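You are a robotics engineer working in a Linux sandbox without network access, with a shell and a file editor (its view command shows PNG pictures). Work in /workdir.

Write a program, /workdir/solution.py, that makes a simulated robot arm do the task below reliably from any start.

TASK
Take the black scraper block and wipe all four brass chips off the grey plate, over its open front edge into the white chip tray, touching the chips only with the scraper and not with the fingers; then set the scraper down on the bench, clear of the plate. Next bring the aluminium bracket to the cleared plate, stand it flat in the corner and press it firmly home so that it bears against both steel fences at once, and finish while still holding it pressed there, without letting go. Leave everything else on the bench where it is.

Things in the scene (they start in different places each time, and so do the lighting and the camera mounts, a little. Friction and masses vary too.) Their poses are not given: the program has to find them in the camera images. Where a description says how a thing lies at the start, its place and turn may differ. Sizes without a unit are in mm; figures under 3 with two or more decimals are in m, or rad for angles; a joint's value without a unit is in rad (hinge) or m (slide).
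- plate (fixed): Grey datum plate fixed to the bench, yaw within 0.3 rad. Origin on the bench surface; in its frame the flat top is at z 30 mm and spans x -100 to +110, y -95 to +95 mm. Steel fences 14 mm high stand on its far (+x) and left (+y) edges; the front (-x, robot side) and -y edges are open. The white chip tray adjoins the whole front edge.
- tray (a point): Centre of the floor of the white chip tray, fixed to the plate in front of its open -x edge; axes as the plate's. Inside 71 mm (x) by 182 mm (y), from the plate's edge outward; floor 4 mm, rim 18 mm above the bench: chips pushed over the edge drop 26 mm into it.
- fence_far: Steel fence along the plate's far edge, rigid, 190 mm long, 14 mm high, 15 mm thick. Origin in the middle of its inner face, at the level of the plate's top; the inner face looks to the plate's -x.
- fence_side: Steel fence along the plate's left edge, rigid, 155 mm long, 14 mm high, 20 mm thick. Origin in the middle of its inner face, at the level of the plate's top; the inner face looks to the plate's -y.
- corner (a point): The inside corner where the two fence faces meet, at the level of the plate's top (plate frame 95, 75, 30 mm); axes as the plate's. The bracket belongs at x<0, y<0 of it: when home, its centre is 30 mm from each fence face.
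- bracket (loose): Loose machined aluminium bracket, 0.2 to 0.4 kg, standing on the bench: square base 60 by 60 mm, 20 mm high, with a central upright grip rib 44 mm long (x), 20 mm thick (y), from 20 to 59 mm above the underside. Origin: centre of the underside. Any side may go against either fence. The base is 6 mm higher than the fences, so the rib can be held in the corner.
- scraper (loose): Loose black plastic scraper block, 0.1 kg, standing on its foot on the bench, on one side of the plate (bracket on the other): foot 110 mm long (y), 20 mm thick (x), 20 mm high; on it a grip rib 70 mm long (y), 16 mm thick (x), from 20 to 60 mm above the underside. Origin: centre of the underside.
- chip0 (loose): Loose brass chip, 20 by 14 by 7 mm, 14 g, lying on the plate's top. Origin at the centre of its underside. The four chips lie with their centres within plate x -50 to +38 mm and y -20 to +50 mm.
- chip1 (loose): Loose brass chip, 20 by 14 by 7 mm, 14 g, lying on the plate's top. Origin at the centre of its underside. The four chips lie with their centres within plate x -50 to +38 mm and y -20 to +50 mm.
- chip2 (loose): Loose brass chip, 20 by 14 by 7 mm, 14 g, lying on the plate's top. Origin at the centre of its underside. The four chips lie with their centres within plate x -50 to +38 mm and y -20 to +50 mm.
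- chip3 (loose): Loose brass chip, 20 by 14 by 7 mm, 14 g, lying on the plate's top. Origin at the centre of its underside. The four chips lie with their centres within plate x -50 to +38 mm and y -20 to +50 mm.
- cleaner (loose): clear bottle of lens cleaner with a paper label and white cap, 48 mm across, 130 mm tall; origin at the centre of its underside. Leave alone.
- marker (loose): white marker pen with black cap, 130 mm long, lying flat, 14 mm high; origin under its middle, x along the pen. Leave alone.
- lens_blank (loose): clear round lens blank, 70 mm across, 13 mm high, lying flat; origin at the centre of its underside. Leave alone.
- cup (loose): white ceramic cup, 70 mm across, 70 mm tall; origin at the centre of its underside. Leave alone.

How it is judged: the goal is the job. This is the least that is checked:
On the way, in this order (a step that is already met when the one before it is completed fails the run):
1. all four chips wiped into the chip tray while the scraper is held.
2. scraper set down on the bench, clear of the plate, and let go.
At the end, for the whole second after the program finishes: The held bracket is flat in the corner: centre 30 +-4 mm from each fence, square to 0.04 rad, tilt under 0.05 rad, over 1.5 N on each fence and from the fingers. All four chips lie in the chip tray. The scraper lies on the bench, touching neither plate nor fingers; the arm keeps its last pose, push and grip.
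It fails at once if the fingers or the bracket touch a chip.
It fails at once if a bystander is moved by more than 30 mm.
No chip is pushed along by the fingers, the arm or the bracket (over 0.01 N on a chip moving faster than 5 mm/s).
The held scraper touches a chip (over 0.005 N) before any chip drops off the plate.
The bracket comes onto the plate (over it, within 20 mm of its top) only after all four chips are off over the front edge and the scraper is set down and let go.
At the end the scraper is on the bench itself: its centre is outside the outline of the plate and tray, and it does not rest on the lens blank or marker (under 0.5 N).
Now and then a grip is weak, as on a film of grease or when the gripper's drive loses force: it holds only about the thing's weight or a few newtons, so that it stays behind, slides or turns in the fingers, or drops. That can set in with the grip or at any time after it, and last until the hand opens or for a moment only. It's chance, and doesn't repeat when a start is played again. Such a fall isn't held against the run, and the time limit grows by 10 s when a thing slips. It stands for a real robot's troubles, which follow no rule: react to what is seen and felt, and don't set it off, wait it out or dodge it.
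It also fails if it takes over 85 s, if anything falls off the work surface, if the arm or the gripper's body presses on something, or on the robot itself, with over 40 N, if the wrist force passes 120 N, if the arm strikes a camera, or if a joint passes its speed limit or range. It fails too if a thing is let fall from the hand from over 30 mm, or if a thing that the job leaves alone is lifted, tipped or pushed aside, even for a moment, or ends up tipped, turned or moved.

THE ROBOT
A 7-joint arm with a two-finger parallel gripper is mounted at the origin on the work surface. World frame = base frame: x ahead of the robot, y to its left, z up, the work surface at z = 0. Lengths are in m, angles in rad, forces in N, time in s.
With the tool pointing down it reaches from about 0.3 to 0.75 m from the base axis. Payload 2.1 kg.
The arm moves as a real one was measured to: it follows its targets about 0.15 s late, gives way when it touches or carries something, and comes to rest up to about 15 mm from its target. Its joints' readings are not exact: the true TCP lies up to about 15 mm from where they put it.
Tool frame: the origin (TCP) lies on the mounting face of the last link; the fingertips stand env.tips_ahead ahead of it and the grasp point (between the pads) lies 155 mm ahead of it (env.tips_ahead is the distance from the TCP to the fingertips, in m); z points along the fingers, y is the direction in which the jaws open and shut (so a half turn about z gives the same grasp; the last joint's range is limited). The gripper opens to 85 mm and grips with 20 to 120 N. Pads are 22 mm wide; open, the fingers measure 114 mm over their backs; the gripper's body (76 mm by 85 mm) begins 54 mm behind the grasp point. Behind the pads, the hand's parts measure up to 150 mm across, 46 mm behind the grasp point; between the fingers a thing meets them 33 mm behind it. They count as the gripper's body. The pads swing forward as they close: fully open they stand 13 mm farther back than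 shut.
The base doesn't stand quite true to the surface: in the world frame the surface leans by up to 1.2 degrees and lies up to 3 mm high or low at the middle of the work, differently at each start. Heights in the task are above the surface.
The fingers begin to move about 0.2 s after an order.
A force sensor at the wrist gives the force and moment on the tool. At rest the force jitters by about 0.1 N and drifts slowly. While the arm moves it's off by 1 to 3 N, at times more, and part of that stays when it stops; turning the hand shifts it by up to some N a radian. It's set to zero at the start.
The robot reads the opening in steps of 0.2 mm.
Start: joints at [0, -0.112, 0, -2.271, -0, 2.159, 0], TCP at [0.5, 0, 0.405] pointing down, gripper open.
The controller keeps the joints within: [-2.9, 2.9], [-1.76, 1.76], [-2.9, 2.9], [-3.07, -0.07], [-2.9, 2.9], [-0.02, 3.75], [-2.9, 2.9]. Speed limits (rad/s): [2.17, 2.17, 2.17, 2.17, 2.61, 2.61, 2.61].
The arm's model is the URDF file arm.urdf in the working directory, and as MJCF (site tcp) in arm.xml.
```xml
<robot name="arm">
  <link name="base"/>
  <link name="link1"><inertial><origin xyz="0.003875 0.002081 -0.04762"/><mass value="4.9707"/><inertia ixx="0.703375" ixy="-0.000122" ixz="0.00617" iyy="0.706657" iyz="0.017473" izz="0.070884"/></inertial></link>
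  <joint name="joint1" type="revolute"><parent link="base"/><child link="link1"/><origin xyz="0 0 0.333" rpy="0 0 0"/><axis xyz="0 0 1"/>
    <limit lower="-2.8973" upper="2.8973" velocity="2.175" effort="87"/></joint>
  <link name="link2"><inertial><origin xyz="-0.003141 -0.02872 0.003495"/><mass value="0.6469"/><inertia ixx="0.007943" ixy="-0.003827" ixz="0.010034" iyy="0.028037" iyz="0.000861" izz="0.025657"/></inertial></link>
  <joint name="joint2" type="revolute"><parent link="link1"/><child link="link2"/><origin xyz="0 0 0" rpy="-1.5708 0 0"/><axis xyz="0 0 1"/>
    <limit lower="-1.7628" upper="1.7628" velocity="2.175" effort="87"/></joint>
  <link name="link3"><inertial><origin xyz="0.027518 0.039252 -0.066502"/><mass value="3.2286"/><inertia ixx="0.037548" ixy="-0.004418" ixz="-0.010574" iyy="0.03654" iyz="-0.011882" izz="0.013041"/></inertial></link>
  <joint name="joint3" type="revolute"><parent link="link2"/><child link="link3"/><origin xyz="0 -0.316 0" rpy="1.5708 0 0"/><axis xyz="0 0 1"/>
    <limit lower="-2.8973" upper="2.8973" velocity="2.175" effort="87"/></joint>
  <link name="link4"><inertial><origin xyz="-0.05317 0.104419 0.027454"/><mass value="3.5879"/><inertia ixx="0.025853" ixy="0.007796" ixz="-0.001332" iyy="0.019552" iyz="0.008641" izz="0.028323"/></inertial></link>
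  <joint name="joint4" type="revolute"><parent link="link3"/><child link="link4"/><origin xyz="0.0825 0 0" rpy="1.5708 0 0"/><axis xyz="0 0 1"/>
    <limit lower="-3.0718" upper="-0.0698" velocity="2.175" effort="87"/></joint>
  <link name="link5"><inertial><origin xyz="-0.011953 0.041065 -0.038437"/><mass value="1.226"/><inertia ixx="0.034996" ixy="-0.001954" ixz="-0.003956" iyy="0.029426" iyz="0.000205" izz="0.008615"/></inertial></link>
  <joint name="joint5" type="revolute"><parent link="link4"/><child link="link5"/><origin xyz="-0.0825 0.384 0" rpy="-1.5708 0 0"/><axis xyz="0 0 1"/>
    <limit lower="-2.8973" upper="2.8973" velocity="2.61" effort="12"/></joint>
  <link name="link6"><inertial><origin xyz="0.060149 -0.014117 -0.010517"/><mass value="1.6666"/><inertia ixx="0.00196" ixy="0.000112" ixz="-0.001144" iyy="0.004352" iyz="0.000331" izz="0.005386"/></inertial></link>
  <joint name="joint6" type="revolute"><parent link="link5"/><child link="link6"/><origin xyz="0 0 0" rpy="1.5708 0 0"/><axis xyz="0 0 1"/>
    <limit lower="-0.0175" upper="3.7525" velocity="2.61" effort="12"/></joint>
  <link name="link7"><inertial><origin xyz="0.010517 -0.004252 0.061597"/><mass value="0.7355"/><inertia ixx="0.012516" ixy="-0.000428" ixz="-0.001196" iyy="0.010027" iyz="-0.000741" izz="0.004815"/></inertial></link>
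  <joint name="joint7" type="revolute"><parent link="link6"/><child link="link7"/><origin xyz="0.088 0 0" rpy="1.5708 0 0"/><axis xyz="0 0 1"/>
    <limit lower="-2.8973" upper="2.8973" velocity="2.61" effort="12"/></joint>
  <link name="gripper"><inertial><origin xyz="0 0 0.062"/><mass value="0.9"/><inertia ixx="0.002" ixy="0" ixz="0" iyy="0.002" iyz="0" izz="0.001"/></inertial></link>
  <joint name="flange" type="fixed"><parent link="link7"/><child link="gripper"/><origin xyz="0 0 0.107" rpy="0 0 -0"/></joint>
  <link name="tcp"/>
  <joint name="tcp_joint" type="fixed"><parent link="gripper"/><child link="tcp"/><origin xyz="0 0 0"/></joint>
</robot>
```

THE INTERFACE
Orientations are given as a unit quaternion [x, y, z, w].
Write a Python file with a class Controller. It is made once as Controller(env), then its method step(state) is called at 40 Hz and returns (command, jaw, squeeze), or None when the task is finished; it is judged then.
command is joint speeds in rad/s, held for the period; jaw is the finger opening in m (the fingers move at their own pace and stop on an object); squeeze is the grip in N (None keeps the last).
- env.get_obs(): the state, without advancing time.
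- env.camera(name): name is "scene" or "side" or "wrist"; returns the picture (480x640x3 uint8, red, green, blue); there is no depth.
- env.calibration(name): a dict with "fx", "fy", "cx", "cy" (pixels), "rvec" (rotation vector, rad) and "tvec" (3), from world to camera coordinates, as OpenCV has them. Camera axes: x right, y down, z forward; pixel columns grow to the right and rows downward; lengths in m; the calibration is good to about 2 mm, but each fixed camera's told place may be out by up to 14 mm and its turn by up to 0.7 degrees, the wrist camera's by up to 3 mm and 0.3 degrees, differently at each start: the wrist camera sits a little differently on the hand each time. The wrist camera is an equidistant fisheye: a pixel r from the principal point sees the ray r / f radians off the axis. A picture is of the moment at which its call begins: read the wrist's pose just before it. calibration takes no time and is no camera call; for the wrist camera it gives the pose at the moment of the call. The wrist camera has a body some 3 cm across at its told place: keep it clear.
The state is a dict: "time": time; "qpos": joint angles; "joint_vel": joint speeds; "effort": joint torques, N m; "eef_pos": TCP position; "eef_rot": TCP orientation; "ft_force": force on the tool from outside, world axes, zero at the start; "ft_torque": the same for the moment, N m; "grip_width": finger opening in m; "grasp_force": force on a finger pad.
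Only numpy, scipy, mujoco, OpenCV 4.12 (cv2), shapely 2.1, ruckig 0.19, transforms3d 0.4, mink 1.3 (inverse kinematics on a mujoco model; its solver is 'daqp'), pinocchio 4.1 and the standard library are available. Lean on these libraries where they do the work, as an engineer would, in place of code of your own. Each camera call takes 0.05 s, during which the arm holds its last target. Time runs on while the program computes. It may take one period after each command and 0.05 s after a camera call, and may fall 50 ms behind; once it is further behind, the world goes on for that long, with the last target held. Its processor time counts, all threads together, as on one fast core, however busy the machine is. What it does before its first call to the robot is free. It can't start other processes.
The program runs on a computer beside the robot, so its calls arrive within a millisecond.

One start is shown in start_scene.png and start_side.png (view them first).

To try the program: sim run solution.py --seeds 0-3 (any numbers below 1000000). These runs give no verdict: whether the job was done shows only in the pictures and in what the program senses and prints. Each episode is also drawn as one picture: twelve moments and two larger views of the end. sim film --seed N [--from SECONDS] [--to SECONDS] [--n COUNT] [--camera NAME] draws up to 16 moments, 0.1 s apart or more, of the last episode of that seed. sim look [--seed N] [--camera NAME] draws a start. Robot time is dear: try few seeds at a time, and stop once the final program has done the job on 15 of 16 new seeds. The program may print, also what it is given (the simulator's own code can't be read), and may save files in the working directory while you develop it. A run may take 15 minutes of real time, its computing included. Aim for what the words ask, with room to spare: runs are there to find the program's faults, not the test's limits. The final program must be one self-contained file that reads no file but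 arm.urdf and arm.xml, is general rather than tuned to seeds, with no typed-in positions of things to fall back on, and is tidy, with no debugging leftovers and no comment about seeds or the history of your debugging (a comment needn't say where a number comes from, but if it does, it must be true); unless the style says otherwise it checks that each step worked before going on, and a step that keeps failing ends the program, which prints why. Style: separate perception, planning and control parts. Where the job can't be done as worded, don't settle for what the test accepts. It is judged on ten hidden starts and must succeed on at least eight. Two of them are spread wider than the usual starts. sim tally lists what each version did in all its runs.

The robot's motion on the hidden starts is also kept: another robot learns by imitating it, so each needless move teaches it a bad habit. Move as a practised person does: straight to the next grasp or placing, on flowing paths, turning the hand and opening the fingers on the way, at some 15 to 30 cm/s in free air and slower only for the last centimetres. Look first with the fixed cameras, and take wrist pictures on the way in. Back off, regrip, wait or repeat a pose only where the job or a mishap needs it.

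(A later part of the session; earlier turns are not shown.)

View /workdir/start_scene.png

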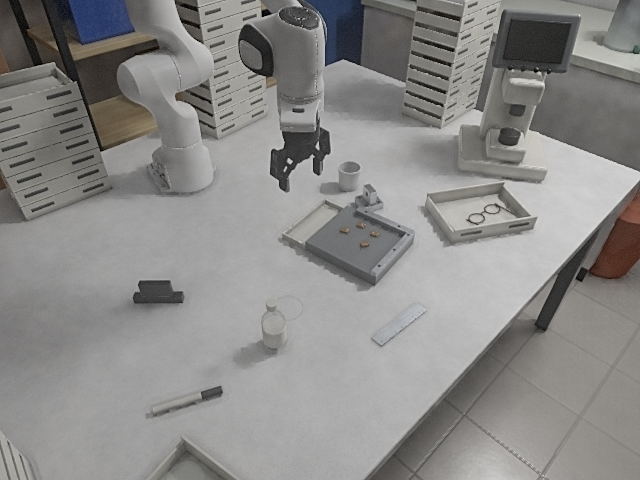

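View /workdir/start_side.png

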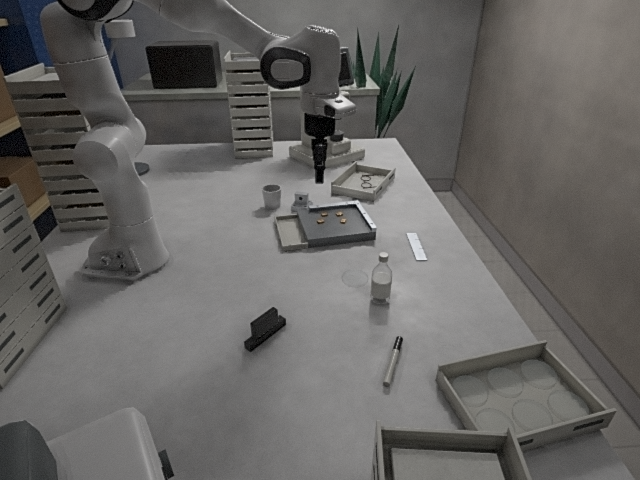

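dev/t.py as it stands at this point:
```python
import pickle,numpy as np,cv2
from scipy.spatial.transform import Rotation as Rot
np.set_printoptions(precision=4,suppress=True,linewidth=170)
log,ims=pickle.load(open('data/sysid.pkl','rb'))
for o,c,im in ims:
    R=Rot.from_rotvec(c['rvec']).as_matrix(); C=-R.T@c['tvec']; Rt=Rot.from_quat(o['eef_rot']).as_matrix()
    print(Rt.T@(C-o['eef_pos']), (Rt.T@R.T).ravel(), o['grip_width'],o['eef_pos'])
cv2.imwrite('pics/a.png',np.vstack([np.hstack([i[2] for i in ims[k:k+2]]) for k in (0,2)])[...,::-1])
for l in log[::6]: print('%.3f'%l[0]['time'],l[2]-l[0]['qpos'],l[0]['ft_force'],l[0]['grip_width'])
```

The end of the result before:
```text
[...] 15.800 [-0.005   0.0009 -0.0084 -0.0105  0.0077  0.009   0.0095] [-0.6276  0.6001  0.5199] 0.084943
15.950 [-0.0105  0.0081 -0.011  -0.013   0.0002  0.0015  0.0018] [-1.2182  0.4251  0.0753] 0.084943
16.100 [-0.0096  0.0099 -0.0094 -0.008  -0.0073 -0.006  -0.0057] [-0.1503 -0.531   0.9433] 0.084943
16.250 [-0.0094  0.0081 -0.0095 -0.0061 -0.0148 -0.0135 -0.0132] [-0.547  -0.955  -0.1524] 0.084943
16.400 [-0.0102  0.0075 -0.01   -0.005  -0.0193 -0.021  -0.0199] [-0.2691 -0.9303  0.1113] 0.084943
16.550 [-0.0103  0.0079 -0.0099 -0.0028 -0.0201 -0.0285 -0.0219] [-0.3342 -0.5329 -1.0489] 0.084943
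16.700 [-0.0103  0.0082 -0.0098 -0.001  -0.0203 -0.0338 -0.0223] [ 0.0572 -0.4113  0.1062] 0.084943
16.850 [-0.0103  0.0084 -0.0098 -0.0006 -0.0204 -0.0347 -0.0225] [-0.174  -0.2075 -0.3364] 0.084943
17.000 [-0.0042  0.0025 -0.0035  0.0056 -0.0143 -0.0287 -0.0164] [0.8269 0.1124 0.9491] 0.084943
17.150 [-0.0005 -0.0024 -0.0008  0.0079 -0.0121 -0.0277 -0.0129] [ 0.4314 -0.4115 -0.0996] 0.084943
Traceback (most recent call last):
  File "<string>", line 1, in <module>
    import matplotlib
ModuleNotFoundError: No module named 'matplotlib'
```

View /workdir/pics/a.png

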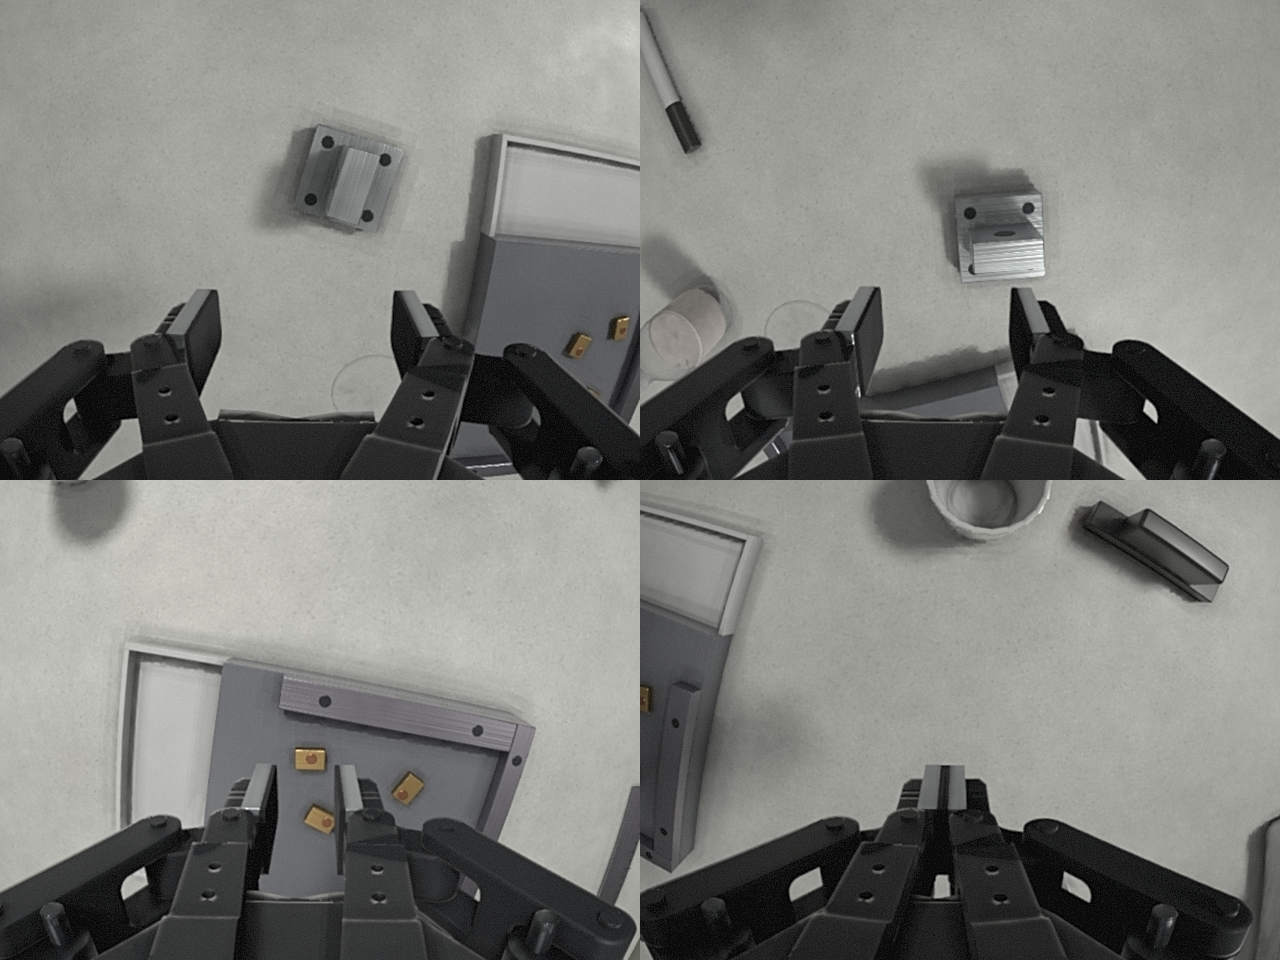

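```bash
cd /workdir; cat > dev/t.py <<'E'
import pickle,numpy as np,mujoco
from scipy.optimize import least_squares
np.set_printoptions(precision=3,suppress=True,linewidth=170)
log,ims=pickle.load(open('data/sysid.pkl','rb'))
m=mujoco.MjModel.from_xml_path('arm.xml'); d=mujoco.MjData(m)
t=np.array([l[0]['time'] for l in log]); q=np.array([l[0]['qpos'] for l in log]); qd=np.array([l[0]['joint_vel'] for l in log]); ef=np.array([l[0]['effort'] for l in log]); qt=np.array([l[2] for l in log]); c=np.array([l[1] for l in log])
G=[];Js=[];MA=[]
qdd=np.gradient(qd,t,axis=0)
for i in range(len(t)):
    d.qpos[:]=q[i]; d.qvel[:]=qd[i]; mujoco.mj_forward(m,d); G.append(d.qfrc_bias.copy())
    J=np.zeros((6,7)); mujoco.mj_jacSite(m,d,J[:3],J[3:],0); Js.append(J)
    r=np.zeros(7); mujoco.mj_mulM(m,d,r,qdd[i]); MA.append(r)
G=np.array(G);Js=np.array(Js);MA=np.array(MA); u=ef-G
for lag in (1,1.25,1.5,2,2.5,3):
    e=np.array([np.interp(np.arange(len(t))-lag,np.arange(len(t)),qt[:,j]) for j in range(7)]).T-q
    def mod(p):
        Kx=np.repeat(p[14:16],3);Dx=np.repeat(p[16:18],3)
        w=np.einsum('nij,nj->ni',Js,e)*Kx-np.einsum('nij,nj->ni',Js,qd)*Dx
        return e*p[:7]-qd*p[7:14]+np.einsum('nij,ni->nj',Js,w)+p[18:25]
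    r=least_squares(lambda p:(mod(p)-u).ravel(),np.ones(25))
    print(lag,r.x,(mod(r.x)-u).std(0))
f=u-MA
for j in range(7):
    k=abs(qd[:,j])>.02
    A=np.c_[np.sign(qd[k,j]),qd[k,j],np.ones(k.sum())]; x=np.linalg.lstsq(A,f[k,j],rcond=None)[0]; print(j,x,(A@x-f[k,j]).std())
i0=np.searchsorted(t,12.7)
for i in range(i0,i0+16): print(t[i],c[i,0],q[i]-q[i0],u[i])
E
python dev/t.py
```

```text
1 [ 54.318  38.386  20.819  28.52   35.002  28.205   9.2    12.356   5.398   6.888   4.772   2.01    2.157   1.37  213.256   1.047  12.047   0.339  -0.524  -0.284  -0.506
   0.392  -0.102   0.119  -0.132] [1.002 0.327 1.055 0.401 0.24  0.242 0.254]
1.25 [ 54.611  38.575  21.659  28.549  35.504  28.292   9.72   11.915   5.496   6.74    4.767   2.137   2.127   1.42  237.785   1.526  14.135   0.422  -0.525  -0.264  -0.505
   0.369  -0.096   0.114  -0.129] [0.976 0.307 1.025 0.386 0.229 0.23  0.243]
1.5 [ 54.732  38.621  22.607  28.529  35.897  28.31   10.254  11.439   5.571   6.585   4.755   2.244   2.088   1.467 263.594   2.099  16.123   0.516  -0.525  -0.244  -0.505
   0.345  -0.089   0.108  -0.125] [0.948 0.288 0.993 0.371 0.218 0.219 0.231]
2 [ 54.496  38.409  24.649  28.443  36.315  28.117  11.37   10.458   5.657   6.271   4.713   2.389   1.976   1.548 315.231   3.503  19.235   0.732  -0.527  -0.202  -0.506
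   0.296  -0.076   0.095  -0.116] [0.893 0.253 0.93  0.34  0.195 0.198 0.202]
2.5 [ 53.053  36.692  29.108  27.607  36.678  27.802  11.966   8.913   5.726   5.834   4.674   2.648   1.92    1.528 405.146   5.676  25.403   1.029  -0.524  -0.131  -0.504
   0.214  -0.058   0.072  -0.103] [0.773 0.197 0.8   0.286 0.159 0.162 0.164]
3 [ 50.663  34.469  34.092  26.7    36.416  27.127  12.224   7.393   5.748   5.39    4.645   2.807   1.845   1.441 496.566   8.299  29.651   1.345  -0.521  -0.058  -0.502
   0.131  -0.041   0.047  -0.089] [0.633 0.145 0.651 0.228 0.12  0.126 0.118]
0 [ 0.707 -0.784 -0.498] 0.2760245338091146
1 [ 1.01   0.768 -0.978] 0.09060153705511426
2 [ 0.715 -1.279 -0.517] 0.23808637851698702
3 [0.905 0.179 0.747] 0.08770171947730075
4 [0.74  0.076 0.105] 0.06896645048899595
5 [ 0.924 -0.169  0.021] 0.053680561344611
6 [ 0.515 -0.061  0.008] 0.03429015223604638
12.7 0.8 [0. 0. 0. 0. 0. 0. 0.] [-0.422 -1.528 -0.474 -0.248  0.854  0.369 -0.308]
12.725 0.8 [-0. -0. -0.  0. -0.  0. -0.] [-0.429 -1.523 -0.473 -0.251  0.847  0.38  -0.305]
12.75 0.0 [-0.  0. -0. -0.  0. -0. -0.] [-0.423 -1.529 -0.476 -0.249  0.857  0.377 -0.311]
12.775 0.0 [-0.  0. -0. -0. -0.  0. -0.] [-0.429 -1.527 -0.473 -0.256  0.855  0.383 -0.304]
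12.8 0.0 [ 0.001  0.     0.001 -0.     0.002  0.001 -0.   ] [ 6.454 -0.939  6.392  2.136  1.31   1.446 -0.1  ]
12.825 0.0 [0.002 0.    0.005 0.    0.009 0.006 0.   ] [12.082 -0.074 11.792  3.673  1.259  1.709  0.092]
12.85 0.0 [ 0.006  0.002  0.011  0.001  0.02   0.015 -0.   ] [8.435 0.178 7.889 2.501 0.68  0.939 0.284]
12.875 0.0 [0.011 0.004 0.018 0.003 0.029 0.023 0.   ] [3.888 0.4   3.29  1.588 0.622 0.644 0.595]
12.9 0.0 [0.018 0.006 0.026 0.006 0.036 0.029 0.002] [ 0.091  0.477 -0.402  1.068  0.622  0.593  0.629]
12.925 0.0 [0.025 0.008 0.033 0.009 0.041 0.034 0.006] [-2.858  0.498 -3.14   0.801  0.684  0.609  0.576]
12.95 0.0 [0.032 0.009 0.039 0.011 0.043 0.036 0.011] [-4.901  0.506 -4.964  0.715  0.765  0.67   0.527]
12.975 0.0 [0.038 0.011 0.043 0.013 0.045 0.038 0.016] [-6.046  0.494 -5.92   0.754  0.834  0.719  0.471]
13.0 0.0 [0.043 0.012 0.046 0.014 0.045 0.039 0.019] [-6.369  0.459 -6.105  0.918  0.882  0.773  0.443]
13.025 0.0 [0.047 0.012 0.047 0.015 0.045 0.04  0.021] [-6.02   0.443 -5.684  1.109  0.89   0.813  0.429]
13.05 0.0 [0.048 0.013 0.047 0.015 0.045 0.04  0.022] [-5.079  0.42  -4.992  1.252  0.884  0.842  0.408]
13.075 0.0 [0.048 0.013 0.047 0.015 0.045 0.04  0.022] [-3.957  0.352 -3.927  1.344  0.812  0.892  0.248]
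```

```bash
cd /workdir; sed -i 's/for lag in (1,1.25,1.5,2,2.5,3)/for lag in (3.5,3.75,4,4.25,4.5,5)/; /^i0=/,$d' dev/t.py; python dev/t.py
```

```text
3.5 [ 46.618  30.175  42.181  24.921  35.412  26.116  11.188   5.4     5.78    4.765   4.672   2.885   1.793   1.179 632.992  12.006  35.615   1.738  -0.513   0.05   -0.496
   0.009  -0.021   0.01   -0.071] [0.394 0.078 0.403 0.141 0.064 0.072 0.062]
3.75 [ 44.493  28.165  46.104  24.095  34.715  25.537  10.446   4.575   5.814   4.474   4.695   2.876   1.766   1.025 695.612  13.854  36.918   1.903  -0.51    0.1    -0.493
  -0.047  -0.013  -0.008  -0.063] [0.241 0.052 0.246 0.095 0.036 0.042 0.036]
4 [ 42.914  26.9    49.078  23.512  34.089  25.037   9.758   4.065   5.87    4.256   4.702   2.827   1.731   0.88  741.491  15.339  36.178   2.005  -0.509   0.137  -0.49
  -0.088  -0.006  -0.021  -0.057] [0.092 0.042 0.095 0.067 0.021 0.02  0.022]
4.25 [ 41.399  25.134  52.685  22.695  32.96   24.418   8.681   3.527   5.945   3.963   4.728   2.555   1.585   0.7   798.599  17.015  35.473   2.108  -0.507   0.182  -0.486
  -0.139  -0.002  -0.038  -0.05 ] [0.106 0.051 0.111 0.085 0.04  0.028 0.035]
4.5 [ 40.688  24.347  55.033  22.186  32.04   23.955   7.815   3.354   6.024   3.775   4.721   2.248   1.417   0.55  833.428  18.136  32.613   2.133  -0.508   0.21   -0.483
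  -0.17   -0.     -0.049  -0.046] [0.281 0.072 0.285 0.131 0.065 0.056 0.055]
5 [ 43.833  27.922  52.618  22.934  31.905  24.065   7.924   4.572   6.013   4.005   4.461   1.553   0.996   0.432 783.398  17.229  19.308   1.844  -0.521   0.171  -0.479
  -0.124  -0.008  -0.037  -0.051] [0.676 0.126 0.691 0.243 0.11  0.111 0.082]
0 [ 0.707 -0.784 -0.498] 0.2760245338091146
1 [ 1.01   0.768 -0.978] 0.09060153705511426
2 [ 0.715 -1.279 -0.517] 0.23808637851698702
3 [0.905 0.179 0.747] 0.08770171947730075
4 [0.74  0.076 0.105] 0.06896645048899595
5 [ 0.924 -0.169  0.021] 0.053680561344611
6 [ 0.515 -0.061  0.008] 0.03429015223604638
```

```bash
cd /workdir; cat > dev/t.py <<'E'
import pickle,cv2,numpy as np
L=lambda i,c:pickle.load(open(f'data/s{i}.pkl','rb'))[c][1][...,::-1]
def cr(i,c,x,y): return cv2.resize(L(i,c)[y-50:y+50,x-60:x+60],None,fx=4,fy=4,interpolation=cv2.INTER_CUBIC)
a=[cr(3,'scene',240,345),cr(6,'scene',305,335),cr(11,'scene',285,330),cr(9,'scene',345,180),cr(7,'scene',335,165),cr(21,'side',380,320),cr(14,'side',370,285),cr(12,'side',290,205)]
cv2.imwrite('pics/a.png',np.vstack([np.hstack(a[:4]),np.hstack(a[4:])]))
from scipy.spatial.transform import Rotation as Rot
d=pickle.load(open(f'data/s0.pkl','rb'))
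for c in ('scene','side'):
    k=d[c][0]; print(-Rot.from_rotvec(k['rvec']).as_matrix().T@k['tvec'])
E
python dev/t.py
```

View /workdir/pics/a.png

```text
[ 1.11605946 -0.60420081  0.85293888]
[ 0.43370208 -1.02799642  0.62417063]
```

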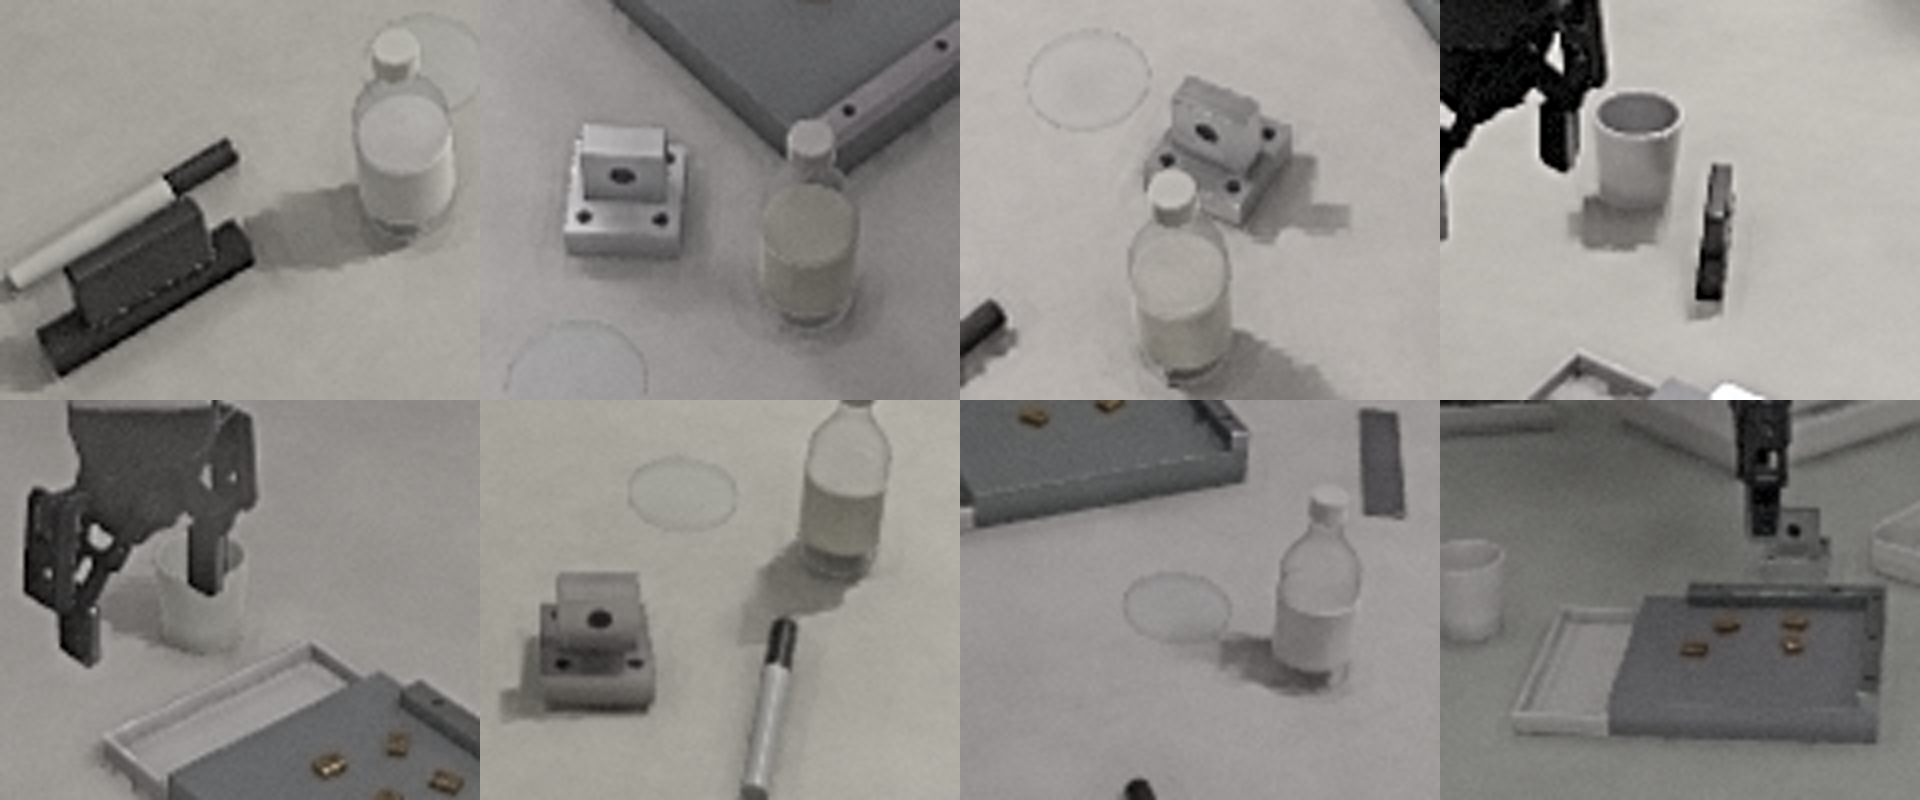

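```bash
cd /workdir; cat > dev/p0_head.py <<'E'
"""Wipe the chips off the datum plate with the scraper, then press the bracket into the corner.

Parts: geometry helpers, perception (edge models fitted to the pictures), planning (grasps and
paths), control (arm servo and motion primitives) and the task sequence that joins them.
Poses are 4x4 matrices in the base frame; lengths are in m unless a name or comment says mm.
"""
import itertools
from collections import deque

import cv2
import mujoco
import numpy as np
from scipy.spatial.transform import Rotation

cv2.setNumThreads(1)

DT = 0.025
MM = 1e-3
UP = np.array([0.0, 0.0, 1.0])


class Failure(Exception):
    """A step that cannot be done; the message says why."""


# ======================================================================================
# Geometry
# ======================================================================================

def rotation(rotvec):
    return cv2.Rodrigues(np.asarray(rotvec, float))[0]


def rotvec(matrix):
    return Rotation.from_matrix(matrix).as_rotvec()


def pose(position=(0, 0, 0), turn=(0, 0, 0)):
    """Pose from a position and a rotation vector or matrix."""
    result = np.eye(4)
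    result[:3, :3] = turn if np.ndim(turn) == 2 else rotation(turn)
    result[:3, 3] = position
    return result


def flat_pose(x=0.0, y=0.0, z=0.0, yaw=0.0):
    return pose((x, y, z), (0, 0, yaw))


def inverse(frame):
    return pose(-frame[:3, :3].T @ frame[:3, 3], frame[:3, :3].T)


def apply(frame, points):
    return np.asarray(points) @ frame[:3, :3].T + frame[:3, 3]


def shifted(frame, offset):
    return pose(frame[:3, 3] + offset, frame[:3, :3])


def difference(a, b):
    """Shift and rotation vector, in the outer frame's axes, that take pose b to pose a."""
    return np.r_[a[:3, 3] - b[:3, 3], rotvec(a[:3, :3] @ b[:3, :3].T)]


def displaced(frame, twist):
    return pose(frame[:3, 3] + twist[:3], rotation(twist[3:]) @ frame[:3, :3])


def yaw_of(frame):
    return np.arctan2(frame[1, 0], frame[0, 0])


def wrap(angle, period=2 * np.pi):
    return (angle + period / 2) % period - period / 2


def limited(vector, length):
    return vector * min(1.0, length / max(np.linalg.norm(vector), 1e-12))


E
cat > dev/p1_perc.py <<'E'
# ======================================================================================
# Perception
# ======================================================================================

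class BoxShape:
    """Edge model of a thing made of boxes (x0, x1, y0, y1, z0, z1) and dark round holes
    (centre, axis, radius), all given in mm."""

    def __init__(self, boxes, spacing, holes=()):
        bounds = np.array(boxes, float).reshape(-1, 3, 2) * MM
        self.low, self.high = bounds[..., 0], bounds[..., 1]
        self.corners = np.array([c for box in bounds for c in itertools.product(*box)])
        self.centre = (self.corners.min(0) + self.corners.max(0)) / 2
        samples = [s for box in bounds for s in self._box_samples(box, spacing * MM)]
        for centre, axis, radius in holes:
            a, b = np.delete(np.eye(3), axis, 0)
            for angle in np.arange(8) * np.pi / 4:
                cos, sin = np.cos(angle), np.sin(angle)
                samples.append(((centre + radius * (a * cos + b * sin)) * MM, b * cos - a * sin))
        self.points, self.tangents = map(np.array, zip(*samples))

    def _box_samples(self, box, spacing):
        """Points along a box's edges, without the seams where two boxes join flush."""
        for axis, (i, j) in itertools.product(range(3), itertools.product((0, 1), repeat=2)):
            a, b = (axis + 1) % 3, (axis + 2) % 3
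            count = max(1, round((box[axis, 1] - box[axis, 0]) / spacing))
            around = np.zeros((4, 3))
            around[:, [a, b]] = np.array([(1, 1), (1, -1), (-1, 1), (-1, -1)]) * 0.3 * MM
            for share in (np.arange(count) + 0.5) / count:
                point = np.empty(3)
                point[[axis, a, b]] = np.interp(share, (0, 1), box[axis]), box[a, i], box[b, j]
                probes = (point + around)[:, None]
                if ((probes > self.low) & (probes < self.high)).all(2).any(1).sum() % 2:
                    yield point, np.eye(3)[axis]

    def edges(self, eye):
        """Points and tangents of the edges in sight of an eye given in the thing's frame."""
        rays = (eye - self.points)[:, None] + 1e-9
        a = (self.low + 0.1 * MM - self.points[:, None]) / rays
        b = (self.high - 0.1 * MM - self.points[:, None]) / rays
        enter, leave = np.minimum(a, b).max(2), np.maximum(a, b).min(2)
        seen = ~((enter < leave) & (leave > 0)).any(1)
        return self.points[seen], self.tangents[seen]


class RoundShape:
    """Edge model of an upright round thing: the outline of its (radius, height) profile, the
    near halves of some rings and its top ring, all given in mm."""

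    def __init__(self, profile, rings):
        self.profile, self.rings = np.array(profile) * MM, np.array(rings) * MM
        self.radius, self.height = self.profile.max(0)
        self.centre = UP * self.height / 2

    def edges(self, eye):
        front = np.r_[eye[:2], 0] / np.linalg.norm(eye[:2])
        side = np.cross(UP, front)
        samples = []
        for a, b in zip(self.profile, self.profile[1:]):
            count = int(np.linalg.norm(b - a) / (6 * MM))
            for sign, k in itertools.product((-1, 1), range(count)):
                radius, height = a + (b - a) * (k + 0.5) / count
                along = sign * side * (b - a)[0] + UP * (b - a)[1]
                samples.append((sign * side * radius + UP * height, along / np.linalg.norm(along)))
        arcs = [(ring, np.linspace(-1.2, 1.2, 7)) for ring in self.rings]
        arcs.append((self.profile[-1], np.arange(14) * np.pi / 7))
        for (radius, height), angles in arcs:
            for cos, sin in zip(np.cos(angles), np.sin(angles)):
                samples.append((radius * (front * cos + side * sin) + UP * height,
                                side * cos - front * sin))
        return tuple(map(np.array, zip(*samples)))


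PLATE_TOP, FENCE_TOP = 0.030, 0.044
PLATE_FRONT, TRAY_FRONT, PLATE_BACK, PLATE_HALF_WIDTH = -0.100, -0.175, 0.110, 0.095
CORNER = np.array([0.095, 0.075, PLATE_TOP])
CHIP_REACH, CHIP_HEIGHT = 0.0122, 0.007
SCRAPER_HALF = np.array([0.010, 0.055])
BRACKET_HALF = 0.030

PLATE = BoxShape([(-100, 110, -95, 95, 0, 30), (95, 110, -95, 95, 30, 44), (-60, 95, 75, 95, 30, 44),
                  (-175, -171, -95, 95, 0, 18), (-171, -100, -95, -91, 0, 18),
                  (-171, -100, 91, 95, 0, 18)], 12)
SCRAPER = BoxShape([(-10, 10, -55, 55, 0, 20), (-8, 8, -35, 35, 20, 60)], 6)
BRACKET = BoxShape([(-30, 30, -30, 30, 0, 20), (-22, 22, -10, 10, 20, 59)], 6,
                   [((x, y, 20), 2, 4) for x in (-20, 20) for y in (-20, 20)]
                   + [((0, y, 42), 1, 6.5) for y in (-10, 10)])
BOTTLE = RoundShape([(24, 4), (24, 88), (11, 110), (11, 130)], [(24, 15), (24, 60)])
CUP = RoundShape([(30, 2), (35, 70)], [(30, 2)])


class View:
    """One picture with its camera model. A jaw opening marks it as the wrist camera's."""

    def __init__(self, image, calibration, opening=None):
        self.image = image
        self.focal = np.array([calibration["fx"], calibration["fy"]])
        self.principal = np.array([calibration["cx"], calibration["cy"]])
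        self.from_world = pose(calibration["tvec"], calibration["rvec"])
        self.fisheye = opening is not None
        self.grey = cv2.GaussianBlur(cv2.cvtColor(image, cv2.COLOR_RGB2GRAY).astype(np.float32),
                                     (0, 0), 0.8)
        self.clear = np.zeros(self.grey.shape, np.uint8)
        self.clear[3:-3, 3:-3] = 1
        if self.fisheye:
            self._mask_hand(opening)
        self._fields = {}

    def _mask_hand(self, opening):
        gap = max(opening * 1450 - 10, 0)
        outline = np.array([(gap, 405), (gap, 274), (gap + 66, 274), (gap + 100, 322), (340, 330),
                            (340, 480), (0, 480), (0, 405)])
        for sign in (-1, 1):
            cv2.fillPoly(self.clear, [(outline * (sign, 1) + (304, 0)).astype(np.int32)], 0)

    @property
    def eye(self):
        return inverse(self.from_world)[:3, 3]

    def project(self, points):
        local = apply(self.from_world, points)
        if self.fisheye:
            radius = np.hypot(local[..., 0], local[..., 1]) + 1e-12
            scale = np.arctan2(radius, local[..., 2]) / radius
        else:
            scale = 1 / local[..., 2]
        return local[..., :2] * scale[..., None] * self.focal + self.principal

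    def on_plane(self, pixels, frame, height):
        """Where the pixels' rays meet the plane z = height of a frame, in that frame."""
        flat = (np.reshape(pixels, (-1, 2)) - self.principal) / self.focal
        angle = np.linalg.norm(flat, axis=1) + 1e-12
        rays = np.c_[flat, angle / np.tan(angle) if self.fisheye else np.ones(len(flat))]
        camera = inverse(self.from_world @ frame)
        rays = rays @ camera[:3, :3].T
        return camera[:3, 3] + rays * ((height - camera[2, 3]) / rays[:, 2:])

    @staticmethod
    def sample(array, pixels):
        """Values at pixels (rows x columns x 2); zero outside the picture."""
        return cv2.remap(array, pixels.astype(np.float32), None, cv2.INTER_LINEAR)

    def sees(self, pixels):
        return self.sample(self.clear, pixels[None])[0] > 0

    def edge_field(self, blur):
        """Edge strength times (cos, sin) of twice the gradient's angle, spread by blur pixels."""
        if blur not in self._fields:
            gx, gy = (cv2.Sobel(self.grey, cv2.CV_32F, *d, scale=0.125) for d in ((1, 0), (0, 1)))
            weight = self.clear / (gx * gx + gy * gy + 9.0)
            field = cv2.merge([(gx * gx - gy * gy) * weight, 2 * gx * gy * weight])
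            self._fields[blur] = cv2.GaussianBlur(field, (0, 0), blur)
        return self._fields[blur]

    def edges_of(self, shape, frame):
        """A posed shape's visible edge points, their pixels and their normals in the picture."""
        points, tangents = shape.edges(apply(inverse(frame), self.eye))
        pixels = self.project(apply(frame, points))
        along = self.project(apply(frame, points + tangents * MM)) - pixels
        return points, pixels, along[:, ::-1] * (1, -1) / np.linalg.norm(along, axis=1)[:, None]


def edge_scores(view, shape, frame, shifts, blur):
    """How well the picture's edges match the shape when it is moved by each of the shifts."""
    points, pixels, normals = view.edges_of(shape, frame)
    moved = view.project(apply(frame, shape.centre) + shifts) - view.project(apply(frame, shape.centre))
    field = view.sample(view.edge_field(blur), pixels + moved[:, None])
    doubled = np.c_[normals[:, 0] ** 2 - normals[:, 1] ** 2, 2 * normals[:, 0] * normals[:, 1]]
    return field.reshape(len(shifts), -1) @ doubled.ravel().astype(np.float32) / len(points)


def grid(half_x, half_y, step):
    xs, ys = (np.arange(-round(h / step), round(h / step) + 1) * step for h in (half_x, half_y))
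    return np.array([(x, y, 0.0) for x in xs for y in ys])


def search_near(views, shape, frame, reach, step, yaws, blur, rest=np.eye(4)):
    """Best (score, pose) on a grid in the frame's xy plane, for a shape lying there as rest."""
    shifts = grid(reach, reach, step) @ frame[:3, :3].T
    best = (-np.inf, frame)
    for yaw in yaws:
        turned = frame @ flat_pose(yaw=yaw) @ rest
        scores = sum(edge_scores(view, shape, turned, shifts, blur) for view in views) / len(views)
        if scores.max() > best[0]:
            best = (scores.max(), shifted(turned, shifts[scores.argmax()]))
    return best


def match_edges(view, shape, frame, reach):
    """For each model edge point, the offset to the likeliest picture edge along its normal, the
    trust in that edge, and the offset's derivative by a twist in the shape's own frame."""
    points, pixels, normals = view.edges_of(shape, frame)
    seen = view.sees(pixels)
    if not seen.any():
        return np.zeros(0), np.zeros(0), np.zeros((0, 6))
    points, pixels, normals = points[seen], pixels[seen], normals[seen]
    steps = np.arange(-reach - 2, reach + 3)
    profile = view.sample(view.grey, pixels[:, None] + steps[:, None] * normals[:, None])
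    slope = np.abs(profile[:, 2:] - profile[:, :-2]) / 2
    before, middle, after = slope[:, :-2], slope[:, 1:-1], slope[:, 2:]
    strength = middle ** 2 / (middle ** 2 + 6.0) * ((middle >= before) & (middle > after))
    peak = (strength * middle ** 0.25 * np.exp(-(steps[2:-2] / reach) ** 2)).argmax(1)
    before, middle, after, strength = (a[np.arange(len(peak)), peak]
                                       for a in (before, middle, after, strength))
    fraction = np.clip(0.5 * (after - before) / (2 * middle - before - after + 1e-6), -0.5, 0.5)
    nudged = view.project(apply(frame, points[:, None] + np.eye(3) * 0.1 * MM)) - pixels[:, None]
    by_shift = np.einsum("nij,nj->ni", nudged, normals) / (0.1 * MM)
    return peak - reach + fraction, strength, np.c_[by_shift, np.cross(points, by_shift)]


def fit(views, shape, start, spread, reaches=(6, 4, 3, 2, 2), prior=None):
    """Refine a pose against the pictures' edges. spread is the expected deviation from the prior
    (by default the start) along and about its own axes. Returns the pose and the share of its
    edge points that lie on a picture edge."""
    frame, prior = start, start if prior is None else prior
    stiffness = np.diag(1 / np.square(spread))
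    support = 0.0
    for reach in reaches:
        offsets, trust, jacobian = map(np.concatenate,
                                       zip(*(match_edges(v, shape, frame, reach) for v in views)))
        if len(offsets) < 12:
            return start, 0.0
        drift = difference(inverse(prior) @ frame, np.eye(4))
        step = np.zeros(6)
        for scale in (0.6, 0.4, 0.3):
            residual = offsets - jacobian @ step
            weighted = jacobian.T * (0.3 * trust / (1 + (residual / (scale * reach)) ** 2) ** 2)
            step = np.linalg.solve(weighted @ jacobian + stiffness,
                                   weighted @ offsets - stiffness @ drift)
        frame = frame @ pose(step[:3], step[3:])
        support = np.mean(trust * (np.abs(offsets - jacobian @ step) < 1.3))
    return frame, support


def brass_blobs(view, frame, height):
    """Centres (in the frame) and top areas of the brass-coloured patches in a picture."""
    red, green, blue = cv2.split(cv2.blur(view.image, (3, 3)).astype(np.float32))
    brass = (red - blue > 0.27 * red + 6) & (green > blue) & (red > green)
    _, _, stats, centres = cv2.connectedComponentsWithStats(brass.astype(np.uint8))
    keep = np.flatnonzero(stats[1:, cv2.CC_STAT_AREA] >= 8) + 1
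    here, right, down = (view.on_plane(centres[keep] + d, frame, height)
                         for d in ((0, 0), (1, 0), (0, 1)))
    areas = stats[keep, cv2.CC_STAT_AREA] * np.linalg.norm(np.cross(right - here, down - here), axis=1)
    sized = (areas > 60 * MM ** 2) & (areas < 3000 * MM ** 2)
    return here[sized], areas[sized]


def over_plate(points, margin=0.0, front=PLATE_FRONT):
    """Which points, given in the plate's frame, lie over the plate."""
    x, y = points[..., 0], points[..., 1]
    return (x > front - margin) & (x < PLATE_BACK + margin) & (np.abs(y) < PLATE_HALF_WIDTH + margin)


def chips_on_plate(view, plate):
    centres, _ = brass_blobs(view, plate, PLATE_TOP + CHIP_HEIGHT / 2)
    return centres[over_plate(centres)]


def within_reach(points):
    radius = np.hypot(points[..., 0], points[..., 1])
    return (radius > 0.27) & (radius < 0.82) & (points[..., 0] > 0.15)


def find_plate(fixed, wrist):
    """The plate's pose as the wrist camera sees it, found from the chips lying on it. The fixed
    views' camera poses are corrected so that they agree with it."""
    sightings = []
    for view in fixed:
        chips, _ = brass_blobs(view, np.eye(4), PLATE_TOP)
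        chips = chips[within_reach(chips)]
        if not len(chips):
            raise Failure("no chips in sight, so the plate cannot be found")
        neighbours = np.linalg.norm(chips[:, None] - chips, axis=2) < 0.12
        x, y, _ = chips[neighbours[neighbours.sum(1).argmax()]].mean(0)
        _, guess = search_near([view], PLATE, flat_pose(x, y), 0.064, 0.004,
                               np.arange(-0.6, 0.61, 0.04), 1.5)
        sightings.append(fit([view], PLATE, guess, (0.01, 0.01, 0.01, 0.012, 0.012, 0.05), (3, 3, 2, 2)))
    guess = max(sightings, key=lambda s: s[1])[0]
    _, guess = search_near([wrist], PLATE, guess, 0.045, 0.003, (-0.04, -0.02, 0, 0.02, 0.04), 3.0)
    plate, support = fit([wrist], PLATE, guess, (0.02, 0.02, 0.015, 0.02, 0.02, 0.05),
                         (12, 10, 8, 6, 4, 3, 2, 2))
    if support < 0.35:
        raise Failure("the plate's edges do not show in the wrist picture")
    for view, (seen, _) in zip(fixed, sightings):
        start = pose(seen[:3, 3], plate[:3, :3])
        seen, _ = fit([view], PLATE, start, (0.01, 0.01, 0.01, 0.008, 0.008, 0.01), (3, 3, 2, 2))
        view.from_world = view.from_world @ seen @ inverse(plate)
    return plate


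def shade(view, shape, frame):
    """Brightness of the shape's body as a share of the brightness around it."""
    inside = shape.low[:, None] + (shape.high - shape.low)[:, None] * np.linspace(0.25, 0.75, 5)[:, None]
    around = apply(frame, shape.centre) + grid(0.09, 0.09, 0.03)
    body, ground = (view.sample(view.grey, view.project(p)[None])[0]
                    for p in (apply(frame, inside.reshape(-1, 3)), around))
    return np.median(body) / max(np.percentile(ground, 70), 1.0)


def search_bench(views, shape, plate, centres, yaws, count=6):
    """The best few separate (score, pose) matches of an upright shape in square tiles of the
    bench, whose centres are given in the plate's frame."""
    matches = [search_near(views, shape, plate @ pose(c), TILE / 2, 0.005, yaws, 1.3) for c in centres]
    return sorted(matches, key=lambda m: -m[0])[:count]


TILE = 0.08
ON_BENCH = (0.01, 0.01, 0.003, 0.003, 0.003, 0.2)


def bench_tiles(plate):
    tiles = grid(0.40, 0.64, TILE)
    return tiles[within_reach(apply(plate, tiles)) & ~over_plate(tiles, -0.02, TRAY_FRONT)]


E
cat > dev/tp.py <<'E'
import pickle,time,sys
exec(open('dev/p0_head.py').read()+open('dev/p1_perc.py').read())
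np.set_printoptions(precision=3,suppress=True,linewidth=170)
def draw(v,items,z=1):
    im=cv2.resize(v.image[...,::-1],None,fx=z,fy=z,interpolation=cv2.INTER_CUBIC)
    for sh,T in items:
        for p in v.edges_of(sh,T)[1]: 
            if abs(p).max()<2000: cv2.circle(im,tuple(np.round((p+.5)*z-.5).astype(int).tolist()),1,(0,0,255),-1)
    return im
def load(i):
    d=pickle.load(open(f'data/s{i}.pkl','rb'))
    return [View(d[c][1],d[c][0]) for c in ('scene','side')],View(d['wrist'][1],d['wrist'][0],.085)
if __name__=='__main__':
  out=[]
  for i in range(24):
    t=time.process_time(); f,w=load(i); e0=[v.eye for v in f]
    P=find_plate(f,w); t1=time.process_time()-t
    print(i,P[:3,3],rotvec(P[:3,:3]),'%.2f'%t1,['%.2f'%fit([v],PLATE,P,[.001]*6,(2,))[1] for v in f+[w]],[len(chips_on_plate(v,P)) for v in f+[w]],[v.eye-e for v,e in zip(f,e0)])
    if i in(1,5): out.append(draw(w,[(PLATE,P)],2)[:900,350:])
  cv2.imwrite('pics/a.png',np.hstack(out))
E
python dev/tp.py
```

View /workdir/pics/a.png

```text
Traceback (most recent call last):
  File "/workdir/dev/tp.py", line 17, in <module>
    P=find_plate(f,w); t1=time.process_time()-t
  File "<string>", line 354, in find_plate
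Failure: no chips in sight, so the plate cannot be found
```

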